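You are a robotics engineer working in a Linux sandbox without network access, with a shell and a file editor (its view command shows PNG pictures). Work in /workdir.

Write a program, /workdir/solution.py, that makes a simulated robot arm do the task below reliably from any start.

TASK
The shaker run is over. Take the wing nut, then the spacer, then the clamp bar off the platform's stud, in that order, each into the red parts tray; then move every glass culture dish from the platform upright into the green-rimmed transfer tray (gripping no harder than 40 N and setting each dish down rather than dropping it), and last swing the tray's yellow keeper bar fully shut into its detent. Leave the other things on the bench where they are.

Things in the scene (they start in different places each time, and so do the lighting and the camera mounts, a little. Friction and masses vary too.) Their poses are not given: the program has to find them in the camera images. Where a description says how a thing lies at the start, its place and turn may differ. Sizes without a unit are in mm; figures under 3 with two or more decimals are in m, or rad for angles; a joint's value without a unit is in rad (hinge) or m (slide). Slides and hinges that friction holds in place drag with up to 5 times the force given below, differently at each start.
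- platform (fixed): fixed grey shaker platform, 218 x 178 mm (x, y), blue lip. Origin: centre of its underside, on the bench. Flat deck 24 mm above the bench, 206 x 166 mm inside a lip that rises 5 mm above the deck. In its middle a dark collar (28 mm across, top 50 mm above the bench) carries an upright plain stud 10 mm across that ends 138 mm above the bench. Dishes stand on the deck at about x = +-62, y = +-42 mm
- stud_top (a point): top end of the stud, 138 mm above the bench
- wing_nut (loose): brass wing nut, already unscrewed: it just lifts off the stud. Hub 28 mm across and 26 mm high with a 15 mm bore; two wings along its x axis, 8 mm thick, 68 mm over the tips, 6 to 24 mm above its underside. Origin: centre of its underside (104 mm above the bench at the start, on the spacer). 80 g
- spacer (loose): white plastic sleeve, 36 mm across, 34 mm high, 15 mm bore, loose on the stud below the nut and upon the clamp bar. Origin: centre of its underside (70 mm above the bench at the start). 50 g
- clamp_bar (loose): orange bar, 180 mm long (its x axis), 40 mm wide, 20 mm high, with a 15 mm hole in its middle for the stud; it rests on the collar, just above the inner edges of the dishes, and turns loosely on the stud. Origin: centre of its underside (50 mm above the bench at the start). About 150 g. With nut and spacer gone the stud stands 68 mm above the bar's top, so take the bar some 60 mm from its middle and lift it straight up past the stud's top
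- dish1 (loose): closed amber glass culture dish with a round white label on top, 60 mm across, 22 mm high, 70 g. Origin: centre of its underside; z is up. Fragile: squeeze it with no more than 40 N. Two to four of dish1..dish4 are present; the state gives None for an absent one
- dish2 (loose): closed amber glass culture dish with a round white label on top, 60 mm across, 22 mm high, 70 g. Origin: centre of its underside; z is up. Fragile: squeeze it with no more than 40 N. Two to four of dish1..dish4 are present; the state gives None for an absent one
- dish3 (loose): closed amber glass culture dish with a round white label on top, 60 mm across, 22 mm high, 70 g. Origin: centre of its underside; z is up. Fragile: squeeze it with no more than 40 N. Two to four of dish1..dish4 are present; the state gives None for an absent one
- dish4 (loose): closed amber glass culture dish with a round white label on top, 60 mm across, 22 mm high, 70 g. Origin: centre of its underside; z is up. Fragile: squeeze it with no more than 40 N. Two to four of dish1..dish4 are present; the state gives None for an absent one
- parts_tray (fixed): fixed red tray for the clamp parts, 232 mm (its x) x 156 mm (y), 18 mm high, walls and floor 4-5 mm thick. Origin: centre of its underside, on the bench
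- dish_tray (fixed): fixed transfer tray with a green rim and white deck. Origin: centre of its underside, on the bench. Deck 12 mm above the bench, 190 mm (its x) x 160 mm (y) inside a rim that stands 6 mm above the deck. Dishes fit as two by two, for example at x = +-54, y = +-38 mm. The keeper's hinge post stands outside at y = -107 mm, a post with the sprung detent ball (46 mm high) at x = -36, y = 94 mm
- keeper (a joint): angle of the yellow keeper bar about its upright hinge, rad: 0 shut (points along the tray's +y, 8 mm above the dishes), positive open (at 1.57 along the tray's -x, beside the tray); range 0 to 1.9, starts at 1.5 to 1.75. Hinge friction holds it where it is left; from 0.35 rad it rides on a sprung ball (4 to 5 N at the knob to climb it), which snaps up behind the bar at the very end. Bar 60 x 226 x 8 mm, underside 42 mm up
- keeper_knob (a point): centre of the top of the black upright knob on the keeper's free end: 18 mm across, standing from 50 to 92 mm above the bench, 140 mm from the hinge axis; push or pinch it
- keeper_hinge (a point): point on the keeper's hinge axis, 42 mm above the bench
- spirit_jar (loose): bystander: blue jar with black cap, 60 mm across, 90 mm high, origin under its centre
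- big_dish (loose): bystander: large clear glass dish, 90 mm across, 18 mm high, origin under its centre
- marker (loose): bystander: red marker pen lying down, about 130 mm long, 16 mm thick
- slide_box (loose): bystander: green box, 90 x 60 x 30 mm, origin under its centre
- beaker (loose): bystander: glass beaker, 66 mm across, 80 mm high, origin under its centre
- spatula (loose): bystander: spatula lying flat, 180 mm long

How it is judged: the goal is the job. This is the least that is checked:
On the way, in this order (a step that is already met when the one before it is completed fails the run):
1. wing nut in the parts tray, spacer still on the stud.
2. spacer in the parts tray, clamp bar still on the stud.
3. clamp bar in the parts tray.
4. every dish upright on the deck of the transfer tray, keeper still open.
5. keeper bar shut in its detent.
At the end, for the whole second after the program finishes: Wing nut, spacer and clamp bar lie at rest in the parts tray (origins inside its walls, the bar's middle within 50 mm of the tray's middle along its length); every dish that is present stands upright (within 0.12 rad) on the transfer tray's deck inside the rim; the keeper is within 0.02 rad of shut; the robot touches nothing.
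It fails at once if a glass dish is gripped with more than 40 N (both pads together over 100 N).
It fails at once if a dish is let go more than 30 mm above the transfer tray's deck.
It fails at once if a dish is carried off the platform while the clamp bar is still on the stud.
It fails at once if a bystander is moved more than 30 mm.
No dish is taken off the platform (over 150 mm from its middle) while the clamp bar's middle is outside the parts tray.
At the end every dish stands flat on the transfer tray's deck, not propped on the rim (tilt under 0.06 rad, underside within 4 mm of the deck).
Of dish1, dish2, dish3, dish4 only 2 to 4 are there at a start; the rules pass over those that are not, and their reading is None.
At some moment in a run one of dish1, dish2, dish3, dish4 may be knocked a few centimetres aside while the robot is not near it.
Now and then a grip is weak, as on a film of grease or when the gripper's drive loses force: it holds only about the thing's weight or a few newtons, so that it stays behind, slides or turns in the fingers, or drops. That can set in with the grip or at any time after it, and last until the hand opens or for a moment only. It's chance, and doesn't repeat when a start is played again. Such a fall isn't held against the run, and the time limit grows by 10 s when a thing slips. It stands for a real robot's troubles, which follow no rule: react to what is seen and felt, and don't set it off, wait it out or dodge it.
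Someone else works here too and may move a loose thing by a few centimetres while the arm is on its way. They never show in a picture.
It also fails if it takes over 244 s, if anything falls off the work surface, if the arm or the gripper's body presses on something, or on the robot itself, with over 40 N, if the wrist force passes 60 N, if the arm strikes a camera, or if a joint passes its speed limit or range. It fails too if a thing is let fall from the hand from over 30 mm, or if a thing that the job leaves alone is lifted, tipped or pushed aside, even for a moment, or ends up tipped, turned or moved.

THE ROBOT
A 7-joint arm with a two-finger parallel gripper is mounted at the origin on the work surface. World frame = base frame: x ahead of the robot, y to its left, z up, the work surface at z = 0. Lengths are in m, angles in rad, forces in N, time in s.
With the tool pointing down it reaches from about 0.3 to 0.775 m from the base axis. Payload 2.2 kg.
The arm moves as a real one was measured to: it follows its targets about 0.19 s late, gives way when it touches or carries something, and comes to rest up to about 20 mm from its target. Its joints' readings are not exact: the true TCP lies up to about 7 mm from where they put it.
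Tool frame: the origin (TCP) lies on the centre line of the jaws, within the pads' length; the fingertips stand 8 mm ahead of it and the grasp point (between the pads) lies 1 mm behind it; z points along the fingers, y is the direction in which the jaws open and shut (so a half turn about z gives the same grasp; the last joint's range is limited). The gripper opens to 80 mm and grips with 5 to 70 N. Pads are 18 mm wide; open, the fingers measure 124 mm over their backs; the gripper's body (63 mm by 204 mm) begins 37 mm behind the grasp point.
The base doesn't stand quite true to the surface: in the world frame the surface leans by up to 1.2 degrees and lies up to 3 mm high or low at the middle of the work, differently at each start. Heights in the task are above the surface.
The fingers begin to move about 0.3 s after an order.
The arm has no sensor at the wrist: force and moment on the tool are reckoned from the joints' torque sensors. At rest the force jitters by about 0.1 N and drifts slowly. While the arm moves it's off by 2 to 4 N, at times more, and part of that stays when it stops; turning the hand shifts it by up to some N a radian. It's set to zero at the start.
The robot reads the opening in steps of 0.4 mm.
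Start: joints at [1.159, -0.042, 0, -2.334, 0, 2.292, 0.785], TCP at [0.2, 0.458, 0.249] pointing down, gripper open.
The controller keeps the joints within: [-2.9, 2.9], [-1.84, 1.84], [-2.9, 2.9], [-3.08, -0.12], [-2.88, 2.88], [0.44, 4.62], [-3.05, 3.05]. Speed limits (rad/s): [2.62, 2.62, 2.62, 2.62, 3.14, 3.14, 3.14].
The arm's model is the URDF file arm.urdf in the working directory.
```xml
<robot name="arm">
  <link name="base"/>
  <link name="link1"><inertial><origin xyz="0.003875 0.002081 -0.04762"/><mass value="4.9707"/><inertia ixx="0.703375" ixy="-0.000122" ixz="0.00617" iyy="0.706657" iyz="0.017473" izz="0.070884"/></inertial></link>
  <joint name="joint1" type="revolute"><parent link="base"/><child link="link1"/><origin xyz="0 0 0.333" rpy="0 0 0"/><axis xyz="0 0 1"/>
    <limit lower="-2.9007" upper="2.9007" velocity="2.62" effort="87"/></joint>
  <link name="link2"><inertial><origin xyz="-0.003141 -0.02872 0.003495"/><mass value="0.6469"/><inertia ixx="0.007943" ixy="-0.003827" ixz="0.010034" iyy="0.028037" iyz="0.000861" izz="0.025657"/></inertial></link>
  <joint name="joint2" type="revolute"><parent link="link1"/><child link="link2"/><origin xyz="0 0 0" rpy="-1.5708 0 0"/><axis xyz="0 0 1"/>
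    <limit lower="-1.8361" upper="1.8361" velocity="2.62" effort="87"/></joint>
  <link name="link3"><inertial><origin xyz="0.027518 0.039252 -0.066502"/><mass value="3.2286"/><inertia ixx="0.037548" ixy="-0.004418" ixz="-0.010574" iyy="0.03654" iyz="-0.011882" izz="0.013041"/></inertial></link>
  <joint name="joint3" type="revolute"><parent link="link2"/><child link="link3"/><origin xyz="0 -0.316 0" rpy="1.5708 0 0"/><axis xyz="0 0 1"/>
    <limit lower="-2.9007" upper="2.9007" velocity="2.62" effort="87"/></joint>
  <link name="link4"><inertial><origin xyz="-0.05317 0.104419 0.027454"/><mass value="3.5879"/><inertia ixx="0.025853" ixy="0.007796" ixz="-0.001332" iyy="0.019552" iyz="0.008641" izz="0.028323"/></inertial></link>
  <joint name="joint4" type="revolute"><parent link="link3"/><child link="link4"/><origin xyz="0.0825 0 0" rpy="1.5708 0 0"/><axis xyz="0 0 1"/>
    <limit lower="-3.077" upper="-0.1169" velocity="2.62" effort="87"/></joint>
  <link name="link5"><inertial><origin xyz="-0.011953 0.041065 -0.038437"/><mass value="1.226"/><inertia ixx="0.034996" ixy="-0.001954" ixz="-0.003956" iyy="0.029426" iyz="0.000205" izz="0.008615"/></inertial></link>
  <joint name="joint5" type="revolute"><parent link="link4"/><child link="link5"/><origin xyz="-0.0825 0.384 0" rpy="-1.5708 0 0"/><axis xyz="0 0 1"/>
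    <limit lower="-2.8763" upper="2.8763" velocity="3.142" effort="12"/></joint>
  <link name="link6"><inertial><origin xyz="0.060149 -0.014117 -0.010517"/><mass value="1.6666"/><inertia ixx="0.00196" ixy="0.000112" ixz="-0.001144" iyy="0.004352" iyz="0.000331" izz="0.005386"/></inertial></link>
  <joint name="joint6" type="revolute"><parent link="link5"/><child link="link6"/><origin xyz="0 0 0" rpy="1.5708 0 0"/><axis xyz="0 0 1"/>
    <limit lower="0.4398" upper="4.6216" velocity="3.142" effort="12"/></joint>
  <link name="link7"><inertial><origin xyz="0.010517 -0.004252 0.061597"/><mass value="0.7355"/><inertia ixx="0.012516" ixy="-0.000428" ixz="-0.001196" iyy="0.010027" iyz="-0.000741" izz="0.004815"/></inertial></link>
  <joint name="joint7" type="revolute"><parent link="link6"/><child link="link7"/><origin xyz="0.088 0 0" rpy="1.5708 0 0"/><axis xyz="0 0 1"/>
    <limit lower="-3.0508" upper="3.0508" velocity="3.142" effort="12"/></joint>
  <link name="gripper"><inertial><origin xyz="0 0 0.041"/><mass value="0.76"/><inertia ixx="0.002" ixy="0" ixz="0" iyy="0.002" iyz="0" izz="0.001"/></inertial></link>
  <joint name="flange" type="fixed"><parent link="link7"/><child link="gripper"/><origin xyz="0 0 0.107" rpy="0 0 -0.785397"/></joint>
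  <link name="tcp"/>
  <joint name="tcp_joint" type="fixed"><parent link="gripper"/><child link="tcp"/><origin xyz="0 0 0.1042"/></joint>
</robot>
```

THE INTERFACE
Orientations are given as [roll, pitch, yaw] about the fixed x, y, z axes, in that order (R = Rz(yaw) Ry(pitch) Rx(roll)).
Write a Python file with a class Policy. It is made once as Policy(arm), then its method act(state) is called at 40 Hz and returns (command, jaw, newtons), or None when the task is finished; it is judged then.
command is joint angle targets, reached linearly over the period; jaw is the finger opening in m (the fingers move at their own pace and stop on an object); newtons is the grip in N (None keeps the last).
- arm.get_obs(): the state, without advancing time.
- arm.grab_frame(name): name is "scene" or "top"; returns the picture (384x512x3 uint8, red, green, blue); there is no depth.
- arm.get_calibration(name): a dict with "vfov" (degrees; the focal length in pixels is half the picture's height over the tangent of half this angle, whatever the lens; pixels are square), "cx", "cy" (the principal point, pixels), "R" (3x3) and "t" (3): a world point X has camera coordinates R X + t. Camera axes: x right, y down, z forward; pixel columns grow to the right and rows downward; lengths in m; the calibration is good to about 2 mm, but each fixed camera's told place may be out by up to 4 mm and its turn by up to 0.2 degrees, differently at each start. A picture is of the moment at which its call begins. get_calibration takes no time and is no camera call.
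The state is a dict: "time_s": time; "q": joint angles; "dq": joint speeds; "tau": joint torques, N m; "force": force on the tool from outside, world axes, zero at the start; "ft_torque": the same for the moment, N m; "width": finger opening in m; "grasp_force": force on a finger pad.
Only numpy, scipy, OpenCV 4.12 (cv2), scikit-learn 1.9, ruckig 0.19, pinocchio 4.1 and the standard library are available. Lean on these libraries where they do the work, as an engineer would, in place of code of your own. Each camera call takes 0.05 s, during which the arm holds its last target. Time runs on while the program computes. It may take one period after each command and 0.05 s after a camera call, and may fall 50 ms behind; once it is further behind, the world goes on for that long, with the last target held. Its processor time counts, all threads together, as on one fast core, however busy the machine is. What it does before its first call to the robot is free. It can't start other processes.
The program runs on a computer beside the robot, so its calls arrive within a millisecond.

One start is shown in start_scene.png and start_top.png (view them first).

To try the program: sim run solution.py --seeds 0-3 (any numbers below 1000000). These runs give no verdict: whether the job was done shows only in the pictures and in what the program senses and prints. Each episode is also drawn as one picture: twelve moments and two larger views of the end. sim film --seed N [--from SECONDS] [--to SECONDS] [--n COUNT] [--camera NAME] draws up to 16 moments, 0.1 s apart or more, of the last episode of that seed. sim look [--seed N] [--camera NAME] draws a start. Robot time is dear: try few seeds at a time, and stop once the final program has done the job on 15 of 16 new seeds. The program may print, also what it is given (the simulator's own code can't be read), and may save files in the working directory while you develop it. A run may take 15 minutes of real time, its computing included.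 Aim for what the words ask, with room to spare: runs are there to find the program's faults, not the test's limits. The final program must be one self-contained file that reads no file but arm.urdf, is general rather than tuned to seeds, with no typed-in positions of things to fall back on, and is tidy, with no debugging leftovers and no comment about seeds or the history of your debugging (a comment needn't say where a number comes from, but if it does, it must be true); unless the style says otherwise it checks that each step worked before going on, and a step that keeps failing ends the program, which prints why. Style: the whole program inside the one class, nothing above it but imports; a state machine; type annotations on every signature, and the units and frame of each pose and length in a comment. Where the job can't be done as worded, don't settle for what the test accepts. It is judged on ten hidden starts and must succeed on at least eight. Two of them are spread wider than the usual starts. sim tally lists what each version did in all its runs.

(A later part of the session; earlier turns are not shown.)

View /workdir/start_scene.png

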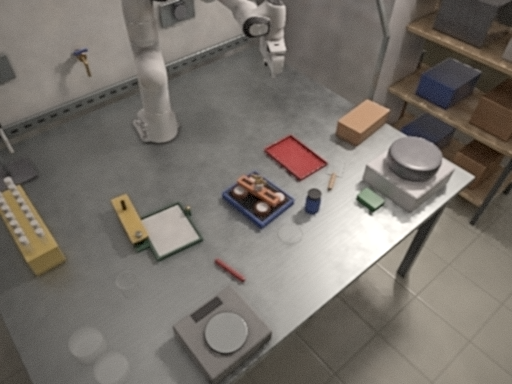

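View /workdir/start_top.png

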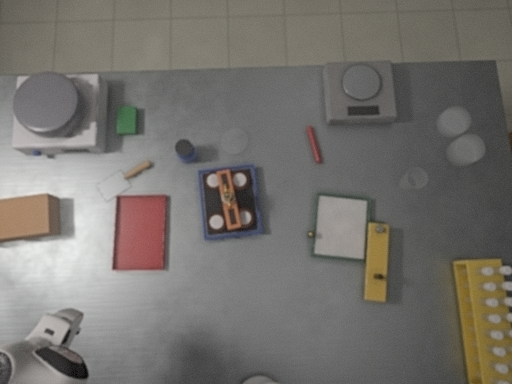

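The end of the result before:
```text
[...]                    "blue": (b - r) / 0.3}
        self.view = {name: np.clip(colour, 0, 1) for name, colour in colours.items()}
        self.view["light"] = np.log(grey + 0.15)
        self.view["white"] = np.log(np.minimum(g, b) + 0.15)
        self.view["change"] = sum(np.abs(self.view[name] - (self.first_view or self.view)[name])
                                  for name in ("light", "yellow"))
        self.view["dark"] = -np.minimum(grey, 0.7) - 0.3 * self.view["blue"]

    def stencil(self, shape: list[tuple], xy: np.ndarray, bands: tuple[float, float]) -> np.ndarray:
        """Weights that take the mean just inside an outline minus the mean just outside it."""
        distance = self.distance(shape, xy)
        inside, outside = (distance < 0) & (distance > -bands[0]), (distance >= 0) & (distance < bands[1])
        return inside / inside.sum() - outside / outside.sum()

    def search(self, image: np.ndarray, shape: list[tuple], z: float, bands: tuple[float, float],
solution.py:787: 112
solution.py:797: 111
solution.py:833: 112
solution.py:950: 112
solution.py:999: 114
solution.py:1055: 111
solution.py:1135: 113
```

```bash
cd /workdir && wc -l solution.py && sed -n 1,420p solution.py
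```

```bash
cd /workdir && sed -n 420,800p solution.py
```

```bash
cd /workdir && sed -n 800,1200p solution.py; cat ed.py
```

```text
1149 solution.py
from collections import Counter, deque
from types import SimpleNamespace as Record
from typing import Any, Generator, Iterable, Iterator

import cv2
import numpy as np
import pinocchio as pin
import ruckig
from scipy import ndimage, optimize


class Policy:
    """Unclamp the shaker, move its dishes to the transfer tray and shut the keeper.

    The state machine is in `run`. Each job starts from a fresh picture, which both checks
    the job before it and chooses the next one.

    Lengths are in m, angles in rad, forces in N and times in s throughout. Frames:
      bench  x, y of the world as the top camera sees them; z is the height above the bench.
      arm    the world as the joint readings give it. It differs from the bench frame by a
             few mm, and the difference is measured by touch.
      own    a thing's or fixture's own axes, as the task describes them.
    A "pose" is a thing's (x, y, yaw) in the bench frame. A "hand" is (x, y, z, yaw) of the grasp
    point with the fingers down and the jaws opening across yaw, in the bench frame unless the
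    arm frame is named. A "shape" is a union of boxes (half x, half y, corner radius), own frame.
    """

    Steps = Generator[tuple[np.ndarray, float, float], None, Any]

    # Servo model, fitted to logged free motion of this arm (SI units; joints, then flange axes).
    PERIOD = 0.025
    LAG_TICKS = 4
    JOINT_STIFFNESS = np.diag([46.0, 27, 27, 18, 19, 21, 10])
    JOINT_DAMPING = np.diag([5.3, 5.5, 4.5, 4.1, 1.5, 1.6, 1.0])
    FLANGE_STIFFNESS = np.diag([350.0] * 3 + [17.0] * 3)
    FLANGE_DAMPING = np.diag([31.0] * 3 + [2.3] * 3)
    JOINT_FRICTION = np.array([0.72, 0.9, 0.7, 0.56, 0.64, 0.68, 0.34])

    # Hand, m from the grasp point: fingertips below it, body above it.
    TIP, PALM = 0.009, 0.037
    YAW_RANGE = 2.75  # rad that the hand may turn either way from the last joint's middle
    # Widest opening, and how much wider than a thing the fingers open to let it go, m.
    OPEN, LET_GO = 0.08, 0.014
    # Heights in the bench frame, m.
    TRAVEL, STUD_TOP, PLATFORM_DECK, PARTS_FLOOR, TRAY_DECK = 0.17, 0.138, 0.024, 0.0045, 0.012
    # Keeper: hinge in the transfer tray's frame; knob and bar's middle from the hinge, m.
    HINGE, KNOB_ARM, KEEPER_MIDDLE = np.array([0.0, -0.107]), 0.14, 0.096
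    KNOB_HEIGHT = 0.074  # m above the bench, where the knob is pinched
    KEEPER_OPEN = 1.35  # rad; below this it is in the way of the dishes

    # Loose things: shape, height, gripped width and its leeway, grasp height above the underside
    # and the underside's height on the stud, m; grip, N.
    KINDS = {
        "nut": Record(shape=[(0.034, 0.004, 0), (0.014, 0.014, 0.014)], height=0.026,
                      width=0.027, leeway=0.004, grasp=0.016, seat=0.104, grip=35.0),
        "spacer": Record(shape=[(0.018, 0.018, 0.018)], height=0.034,
                         width=0.035, leeway=0.004, grasp=0.018, seat=0.070, grip=35.0),
        "bar": Record(shape=[(0.09, 0.02, 0)], height=0.020,
                      width=0.040, leeway=0.003, grasp=0.012, seat=0.050, grip=70.0),
        "dish": Record(shape=[(0.03, 0.03, 0.03)], height=0.022,
                       width=0.060, leeway=0.002, grasp=0.017, seat=None, grip=28.0),
    }
    PARTS = ("nut", "spacer", "bar")
    BAR_GRIP = 0.048  # m from the bar's middle: as near as the gripper's body may come to the stud
    # Preferred places (x, y), m, in the frame of the tray that takes the thing.
    SLOTS = {
        "nut": [(x, y) for x in (-0.066, 0.066) for y in (-0.036, 0.036)],
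        "spacer": [(x, y) for x in (-0.072, -0.024, 0.024, 0.072) for y in (-0.042, 0.042)],
        "bar": [(0.0, -0.024), (0.0, 0.024)],
        "dish": [(0.05, 0.039), (-0.05, 0.039), (0.05, -0.033), (-0.05, -0.033)],
    }
    SIGHT = 0.035  # m above the bench; the plane in which things off the stud are sought
    # Grid of all maps: x and y in the bench frame, m.
    CELL = 0.0025
    GRID = np.stack(np.meshgrid(np.arange(0.14, 0.86, CELL), np.arange(-0.62, 0.62, CELL),
                                indexing="ij"), axis=-1)

    MAX_TRIES = 6

    def __init__(self, arm: Any) -> None:
        self.arm = arm
        self.model = pin.buildModelFromUrdf("arm.urdf")
        self.data = self.model.createData()
        self.tcp, self.flange = self.model.getFrameId("tcp"), self.model.getFrameId("gripper")
        self.steps = self.run()
        self.state: dict[str, Any] = {}
        self.cameras: dict[str, dict[str, Any]] = {}

        self.reference = np.zeros(4)  # hand, arm frame
        self.trail: deque[np.ndarray] = deque(maxlen=self.LAG_TICKS + 1)  # its joint angles
        self.bias = np.zeros(7)  # integral term, rad
        self.order = np.zeros(7)  # the last joint targets, rad
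        self.jaw, self.newtons = self.OPEN, 20.0

        # Arm frame minus bench frame: for x, y and z a constant (m) and two slopes.
        self.skew = np.zeros(9)
        self.skew_cov = np.diag([0.006, 0.01, 0.01] * 2 + [0.005, 0.015, 0.015]) ** 2
        self.stud_measured = False
        self.pinch_yaw = 0.0  # the hand's yaw for the first pinch of the stud

        self.platform = self.parts_tray = self.dish_tray = np.zeros(3)  # poses
        self.keeper_angle = 0.0
        self.jar: np.ndarray | None = None  # pose
        self.things: list[Record] = []  # kind, pose, base (underside's height), level, on_stud
        self.dish_count = 2  # the most dishes seen at once; there are at least two
        self.stage = 0  # how many of PARTS have been taken off the stud
        self.first_view: dict[str, np.ndarray] = {}
        self.hidden_at_first = np.zeros(0, bool)
        self.view: dict[str, np.ndarray] = {}
        self.side_view = np.zeros(0)

        self.job = "survey"
        self.target: Record | None = None
        # The load: kind; width, along (its middle, from the grasp point along the pads) and
        # rise (grasp point above its underside), m; refusals (set-downs that were blocked).
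        self.held: Record | None = None
        self.put_down: tuple[str, np.ndarray] | None = None  # kind and (x, y, z), arm frame
        self.last_at: dict[str, np.ndarray] = {}  # x, y where each kind was last seen or held
        self.misgrips: list[tuple[str, np.ndarray]] = []  # kind, and x, y where it was not
        self.lying_flat: list[np.ndarray] = []  # x, y of dishes that are known to stand flat
        self.blocked: list[np.ndarray] = []  # hands that could not be reached from above
        self.unseen = 0  # looks in a row at which something was missing
        self.doubted = False  # whether the last approach was broken off for a new look
        self.tries: Counter[str] = Counter()

    def act(self, state: dict[str, Any]) -> tuple[np.ndarray, float, float] | None:
        self.state = state
        return next(self.steps, None)

    # ------------------------------------------------------------------ state machine

    def run(self) -> Steps:
        """Each state returns the name of the next; one that fails raises RuntimeError."""
        states = {"survey": self.survey, "level": self.level, "look": self.look,
                  "measure_stud": self.measure_stud, "fetch": self.fetch,
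                  "deliver": self.deliver, "swing": self.swing}
        self.cameras = {name: self.arm.get_calibration(name) for name in ("top", "scene")}
        self.order = self.state["q"].copy()
        self.trail.append(self.order)
        self.rebase(self.measured())
        name = "survey"
        while name != "done":
            try:
                name = yield from states[name]()
            except RuntimeError as trouble:
                self.tries[self.job] += 1
                self.say(f"{self.job}: {trouble}")
                if self.tries[self.job] >= self.MAX_TRIES:
                    self.say(f"giving up, {self.job} failed {self.MAX_TRIES} times: {trouble}")
                    return
                name = name if name in ("survey", "level") else "look"
        self.say(f"done: {self.dish_count} dishes moved, keeper at {self.keeper_angle:.3f} rad")

    def survey(self) -> Steps:
        """Find the fixtures."""
        yield from self.hold(0.1)
        self.take_pictures()
        self.first_view, self.hidden_at_first = self.view, self.hidden_by_arm()
        self.find_fixtures()
        self.find_keeper()
        return "level"

    def level(self) -> Steps:
        """Touch the floors of both trays to learn the bench's height and lean."""
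        self.job = "levelling"
        for tray, floor in ((self.parts_tray, self.PARTS_FLOOR), (self.dish_tray, self.TRAY_DECK)):
            touched = yield from self.feel(tray[:2], tray[2] + np.pi / 2, floor + 0.02, floor - 0.03)
            self.learn(np.r_[tray[:2], floor + self.TIP], touched, np.array([0, 0, 1.0]))
        return "look"

    def look(self) -> Steps:
        """Stand clear, see where everything is and choose the next job."""
        yield from self.stand_clear()
        self.take_pictures()
        self.find_things()
        self.learn_from_placing()
        if self.held:
            return "deliver"

        for index, kind in enumerate(self.PARTS):
            if not self.all_of(kind):
                raise self.missing(f"the {kind} is not to be seen")
            if not self.is_home(self.all_of(kind)[0]):
                part = self.choose_part(self.all_of(kind)[0])
                return self.begin(part.kind, "fetch", part)
            self.stage = max(self.stage, index + 1)
            if not self.stud_measured:
                return self.begin("measuring the stud", "measure_stud")

        dishes = self.all_of("dish")
        waiting = [dish for dish in dishes if not self.is_home(dish)]
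        self.dish_count = max(self.dish_count, len(dishes))
        if waiting and self.keeper_angle < self.KEEPER_OPEN:
            return self.begin("opening the keeper", "swing")
        if waiting:
            number = len(dishes) - len(waiting) + 1
            return self.begin(f"dish {number}", "fetch", self.choose_dish(waiting))
        if len(dishes) < self.dish_count and self.keeper_angle > self.KEEPER_OPEN:
            raise self.missing(f"only {len(dishes)} of {self.dish_count} dishes are to be seen label up")
        if self.keeper_angle > 0.018:
            return self.begin("shutting the keeper", "swing")
        return "done"

    def missing(self, why: str) -> RuntimeError:
        self.job = "searching"
        self.unseen += 1
        return RuntimeError(why)

    def begin(self, job: str, state: str, target: Record | None = None) -> str:
        """Start a job, unless it has already run several times without the wanted result."""
        self.job, self.target, self.unseen = job, target, 0
        self.tries[f"begun {job}"] += 1
        if self.tries[f"begun {job}"] > self.MAX_TRIES + 2:
            raise RuntimeError("the pictures keep showing it undone")
        return state

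    def measure_stud(self) -> Steps:
        """Pinch the bare stud from two sides and touch its top: this ties camera to arm."""
        pinch = np.r_[self.platform[:2], self.STUD_TOP - 0.011]
        yaw = self.pinch_yaw
        self.jaw = 0.05
        yield from self.travel(np.r_[pinch, yaw])
        yield from self.lower(np.r_[pinch, yaw])
        for turn in (0.0, np.pi / 2):
            yield from self.move(self.nearest_turn(self.to_arm(np.r_[pinch, yaw + turn])))
            yield from self.settle()
            width = yield from self.grip(40.0)
            touched = self.measured()
            yield from self.release(0.04)
            if not 0.006 < width < 0.014:
                raise RuntimeError(f"pinched {width * 1000:.0f} mm, which is not the stud")
            self.learn(pinch, touched, self.jaw_axis())
        top = self.STUD_TOP
        touched = yield from self.feel(pinch[:2], self.reference[3], top + 0.014, top - 0.025)
        self.learn(np.r_[pinch[:2], top + self.TIP], touched, np.array([0, 0, 1.0]))
        self.stud_measured = True
        return self.begin("spacer", "fetch", self.all_of("spacer")[0])

    def fetch(self) -> Steps:
        """Grip the target and, if it is on the stud, lift it off."""
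        thing, kind = self.target, self.KINDS[self.target.kind]
        if not 0.26 < np.linalg.norm(thing.pose[:2]) < 0.79:
            raise RuntimeError("it lies out of reach")
        if not thing.level:
            yield from self.feel_top(thing)
            if thing.kind == "dish" and self.is_home(thing):
                self.lying_flat.append(thing.pose[:2])
                return "look"
        hand, opening, _ = self.plan_grasp(thing)
        unmeasured = thing.on_stud and not self.stud_measured
        if unmeasured:  # the jaws centre themselves one way only, so retries vary the other
            along = (0.0, 0.008, -0.008)[self.tries[self.job] % 3]
            hand[:2] = self.from_own(hand[[0, 1, 3]], (along, 0))
        self.jaw = opening
        yield from self.travel(hand)
        self.doubted = not (thing.on_stud or self.doubted) and self.has_moved(thing)
        if self.doubted:
            raise RuntimeError("it has moved since the last picture")
        yield from self.lower(hand, slack=0.005 if thing.on_stud else 0.008)

        # Away from the stud a dish could be between the fingers, so the grip stays gentle.
        newtons = kind.grip if thing.on_stud else min(kind.grip, 35.0)
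        width = yield from self.grip(newtons)
        if self.state["grasp_force"] < 0.7 * newtons and width > 0.01:
            self.say(f"{self.job}: the grip is weak, gripping again")
            yield from self.release(opening)
            width = yield from self.grip(newtons)
        any_way_up = thing.kind != "dish" and not thing.on_stud
        if not (abs(width - kind.width) < kind.leeway or (any_way_up and 0.015 < width < 0.052)):
            yield from self.release(opening)
            self.misgrips.append((thing.kind, self.along_ray(thing.pose[:2], hand[2], self.SIGHT)))
            raise RuntimeError(f"gripped {width * 1000:.0f} mm instead of {kind.width * 1000:.0f}")
        if unmeasured:
            self.learn(hand[:3], self.measured(), self.jaw_axis(), noise=0.003)
            self.pinch_yaw = self.reference[3] + np.pi / 2

        grasped = self.to_bench(self.measured())
        self.held = Record(kind=thing.kind, width=width, rise=grasped[2] - thing.base, refusals=0,
                           along=self.to_own(np.r_[hand[:2], grasped[3]], thing.pose[:2])[0])
        self.things = [other for other in self.things if other is not thing]
        self.lying_flat = [xy for xy in self.lying_flat if np.linalg.norm(xy - thing.pose[:2]) > 0.015]
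        if thing.on_stud:
            yield from self.rise(self.STUD_TOP + 0.014 + self.held.rise, speed=0.09)
        return "deliver"

    def deliver(self) -> Steps:
        """Carry the load to its tray and let go once it stands on the floor."""
        load = self.held
        hand, _ = self.plan_place(load)
        yield from self.travel(hand, keep_yaw=True)
        goal = self.to_arm(hand)
        newtons, force = self.newtons, 10.0 if load.kind == "bar" else 5.0
        early = yield from self.move(goal + [0, 0, 0.03, 0], speed=0.15, force=11.0)
        if early and load.kind == "bar":  # it has sagged and landed end first: let it turn level
            self.newtons = 12.0
        yield from self.press(goal - [0, 0, 0.006, 0], speed=0.035, force=force)

        # A load that has slid in the fingers touches down early. A part that does so at place
        # after place is hanging askew, and stands on the floor all the same.
        here = self.measured()
        gap = here[2] - goal[2]
        if gap > (0.016 if load.kind == "dish" else 0.026 if load.refusals < 2 else 0.06):
            load.refusals += 1
            self.blocked.append(hand)
            self.newtons = newtons
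            raise RuntimeError(f"met something {gap * 1000:.0f} mm above the floor")
        centre = np.r_[self.from_own(here[[0, 1, 3]], (load.along, 0)), here[2:]]
        self.last_at[load.kind] = centre[:2]
        if load.kind in ("spacer", "dish"):
            self.put_down = load.kind, centre[:3]
        if load.kind == "dish":
            self.lying_flat.append(self.to_bench(centre)[:2])
        self.held = None
        yield from self.release(min(load.width + self.LET_GO, self.OPEN))
        return "look"

    def swing(self) -> Steps:
        """Pinch the knob and lead it round the hinge, against the stop or wide open."""
        past_stop = -0.1 if self.tries["begun shutting the keeper"] == 1 else -0.2
        start, end = self.keeper_angle, past_stop if self.job == "shutting the keeper" else 1.65
        middle = self.to_arm(self.knob_hand((start + end) / 2))
        flip = np.r_[0, 0, 0, np.pi * np.round((self.neutral_yaw(middle) - middle[3]) / np.pi)]
        self.jaw = 0.06
        yield from self.travel(self.knob_hand(start) + flip, keep_yaw=True)
        yield from self.lower(self.knob_hand(start))
        width = yield from self.grip(40.0)
        if abs(width - 0.018) > 0.005:
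            yield from self.release(0.06)
            raise RuntimeError(f"pinched {width * 1000:.0f} mm, which is not the knob")

        yield from self.move(self.to_arm(self.knob_hand(start) + flip))
        bias = self.bias.copy()
        yield from self.follow(self.arc(start, end, flip))
        self.bias = bias
        self.rebase(self.measured())
        yield from self.hold(0.2, soft=True)
        yield from self.release(0.05)
        return "look"

    def arc(self, start: float, end: float, flip: np.ndarray) -> Iterator[np.ndarray]:
        """Hands (arm frame) that lead the knob between two keeper angles, slowly at the end.
        Their distance from the hinge yields to the one that the knob forces on the hand."""
        near = end + np.clip(start - end, -0.3, 0.3)
        angles = np.r_[self.profile([start], [near], [0.6], [2.0]),
                       self.profile([near], [end], [0.25], [2.0]), np.full((20, 1), end)]
        hinge, reach = self.keeper_pose(0.0, 0.0)[:2], self.KNOB_ARM
        for angle in angles[:, 0]:
            reach += 0.08 * (np.linalg.norm(self.to_bench(self.measured())[:2] - hinge) - reach)
            yield self.to_arm(np.insert(self.keeper_pose(angle, reach), 2, self.KNOB_HEIGHT) + flip)

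    def say(self, text: str) -> None:
        print(f"[{self.state['time_s']:5.1f} s] {text}")

    # ------------------------------------------------------------------ skills

    def stand_clear(self) -> Steps:
        """Draw the hand back towards the base, out of the top camera's view of the work."""
        bearings = np.linspace(-0.9, 1.1, 21)
        spots = 0.3 * np.c_[np.cos(bearings), np.sin(bearings)]
        knob = self.knob_hand(self.keeper_angle)
        sights = np.array([p[:2] for p in (self.platform, self.parts_tray, self.dish_tray, knob)])
        room = np.linalg.norm(spots[:, None] - sights, axis=2).min(axis=1)
        way = np.linalg.norm(spots - self.reference[:2], axis=1)
        best = np.argmax(np.minimum(room, 0.25) - 0.1 * way)
        if self.unseen:  # the arm itself may hide what is missing
            best = np.argmax(way)
        yield from self.travel(np.r_[spots[best], self.TRAVEL, bearings[best]], precise=False)

    def travel(self, hand: np.ndarray, keep_yaw: bool = False, precise: bool = True) -> Steps:
        """Go up, then across to above `hand`. A load is kept low, in case it falls."""
        start = self.to_bench(self.reference)
        yaw = hand[3] if keep_yaw else self.nearest_turn(hand)[3]
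        way = self.line(start, np.r_[hand[:2], start[2], yaw], 0.22 if self.held else 0.38)
        if self.held:
            way = self.low_route(np.pad(way, ((12, 12), (0, 0)), mode="edge"))
        else:
            way[:, 2] = max(self.TRAVEL, start[2])
        yield from self.rise(way[0, 2])
        way[:, 2] += np.linspace(self.to_bench(self.reference)[2] - way[0, 2], 0, len(way))
        if (yield from self.follow(self.to_arm(point) for point in way)):
            raise RuntimeError("bumped into something on the way")
        yield from self.settle() if precise else self.hold(0.2)

    def low_route(self, way: np.ndarray) -> np.ndarray:
        """The straight `way` (hands, one per period), bent round what is tall near its start and
        given the lowest smooth heights that take hand and load clear."""
        load, relief = self.held, self.relief()
        span = way[-1, :2] - way[0, :2]
        share = np.linalg.norm(way[:, :2] - way[0, :2], axis=1) / max(np.linalg.norm(span), 1e-6)
        bend = np.outer(share * (1 - share) ** 4, [-span[1], span[0], 0, 0])
        amounts = np.array([0.0] if load.kind == "bar" else [0.0, -0.6, 0.6, -1.2, 1.2, -1.8, 1.8])
        routes = way + amounts[:, None, None] * bend
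        hands = routes.reshape(-1, 4)
        heights = np.full(len(hands), 0.165 + load.rise)
        # The bar stays high, since it may sag in the fingers.
        for underside in (0.152,) if load.kind == "bar" else (0.152, 0.125, 0.105, 0.085, 0.06):
            z = underside + load.rise
            heights[self.clearance(relief, hands, z - 0.01, load.width, load) > 0.015] = z
        heights = ndimage.maximum_filter1d(heights.reshape(len(routes), -1), 29, mode="nearest")
        for _ in range(2):
            heights = ndimage.uniform_filter1d(heights, 15, mode="nearest")
        routes[..., 2] = heights
        reach = np.linalg.norm(routes[..., :2], axis=2)
        beyond = np.maximum(reach - 0.74, 0.3 - reach).clip(min=0).max(axis=1)
        return routes[np.argmin(heights.mean(axis=1) + 0.003 * np.abs(amounts) + beyond)]

    def rise(self, height: float, speed: float = 0.2) -> Steps:
        """Go straight up to `height` (bench frame); a load that catches is put back."""
        start, here = self.reference.copy(), self.to_bench(self.reference)
        if here[2] > height - 0.002:
            return
        if (yield from self.move(self.to_arm(np.r_[here[:2], height, here[3]]), speed=speed)):
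            if self.held:
                yield from self.move(start, speed=0.05)
                self.held = None
                yield from self.release(min(self.state["width"] + self.LET_GO, self.OPEN))
            raise RuntimeError("caught on something while lifting")

    def lower(self, hand: np.ndarray, slack: float = 0.005) -> Steps:
        """Go down onto `hand`; a touch more than `slack` above it is a failure."""
```

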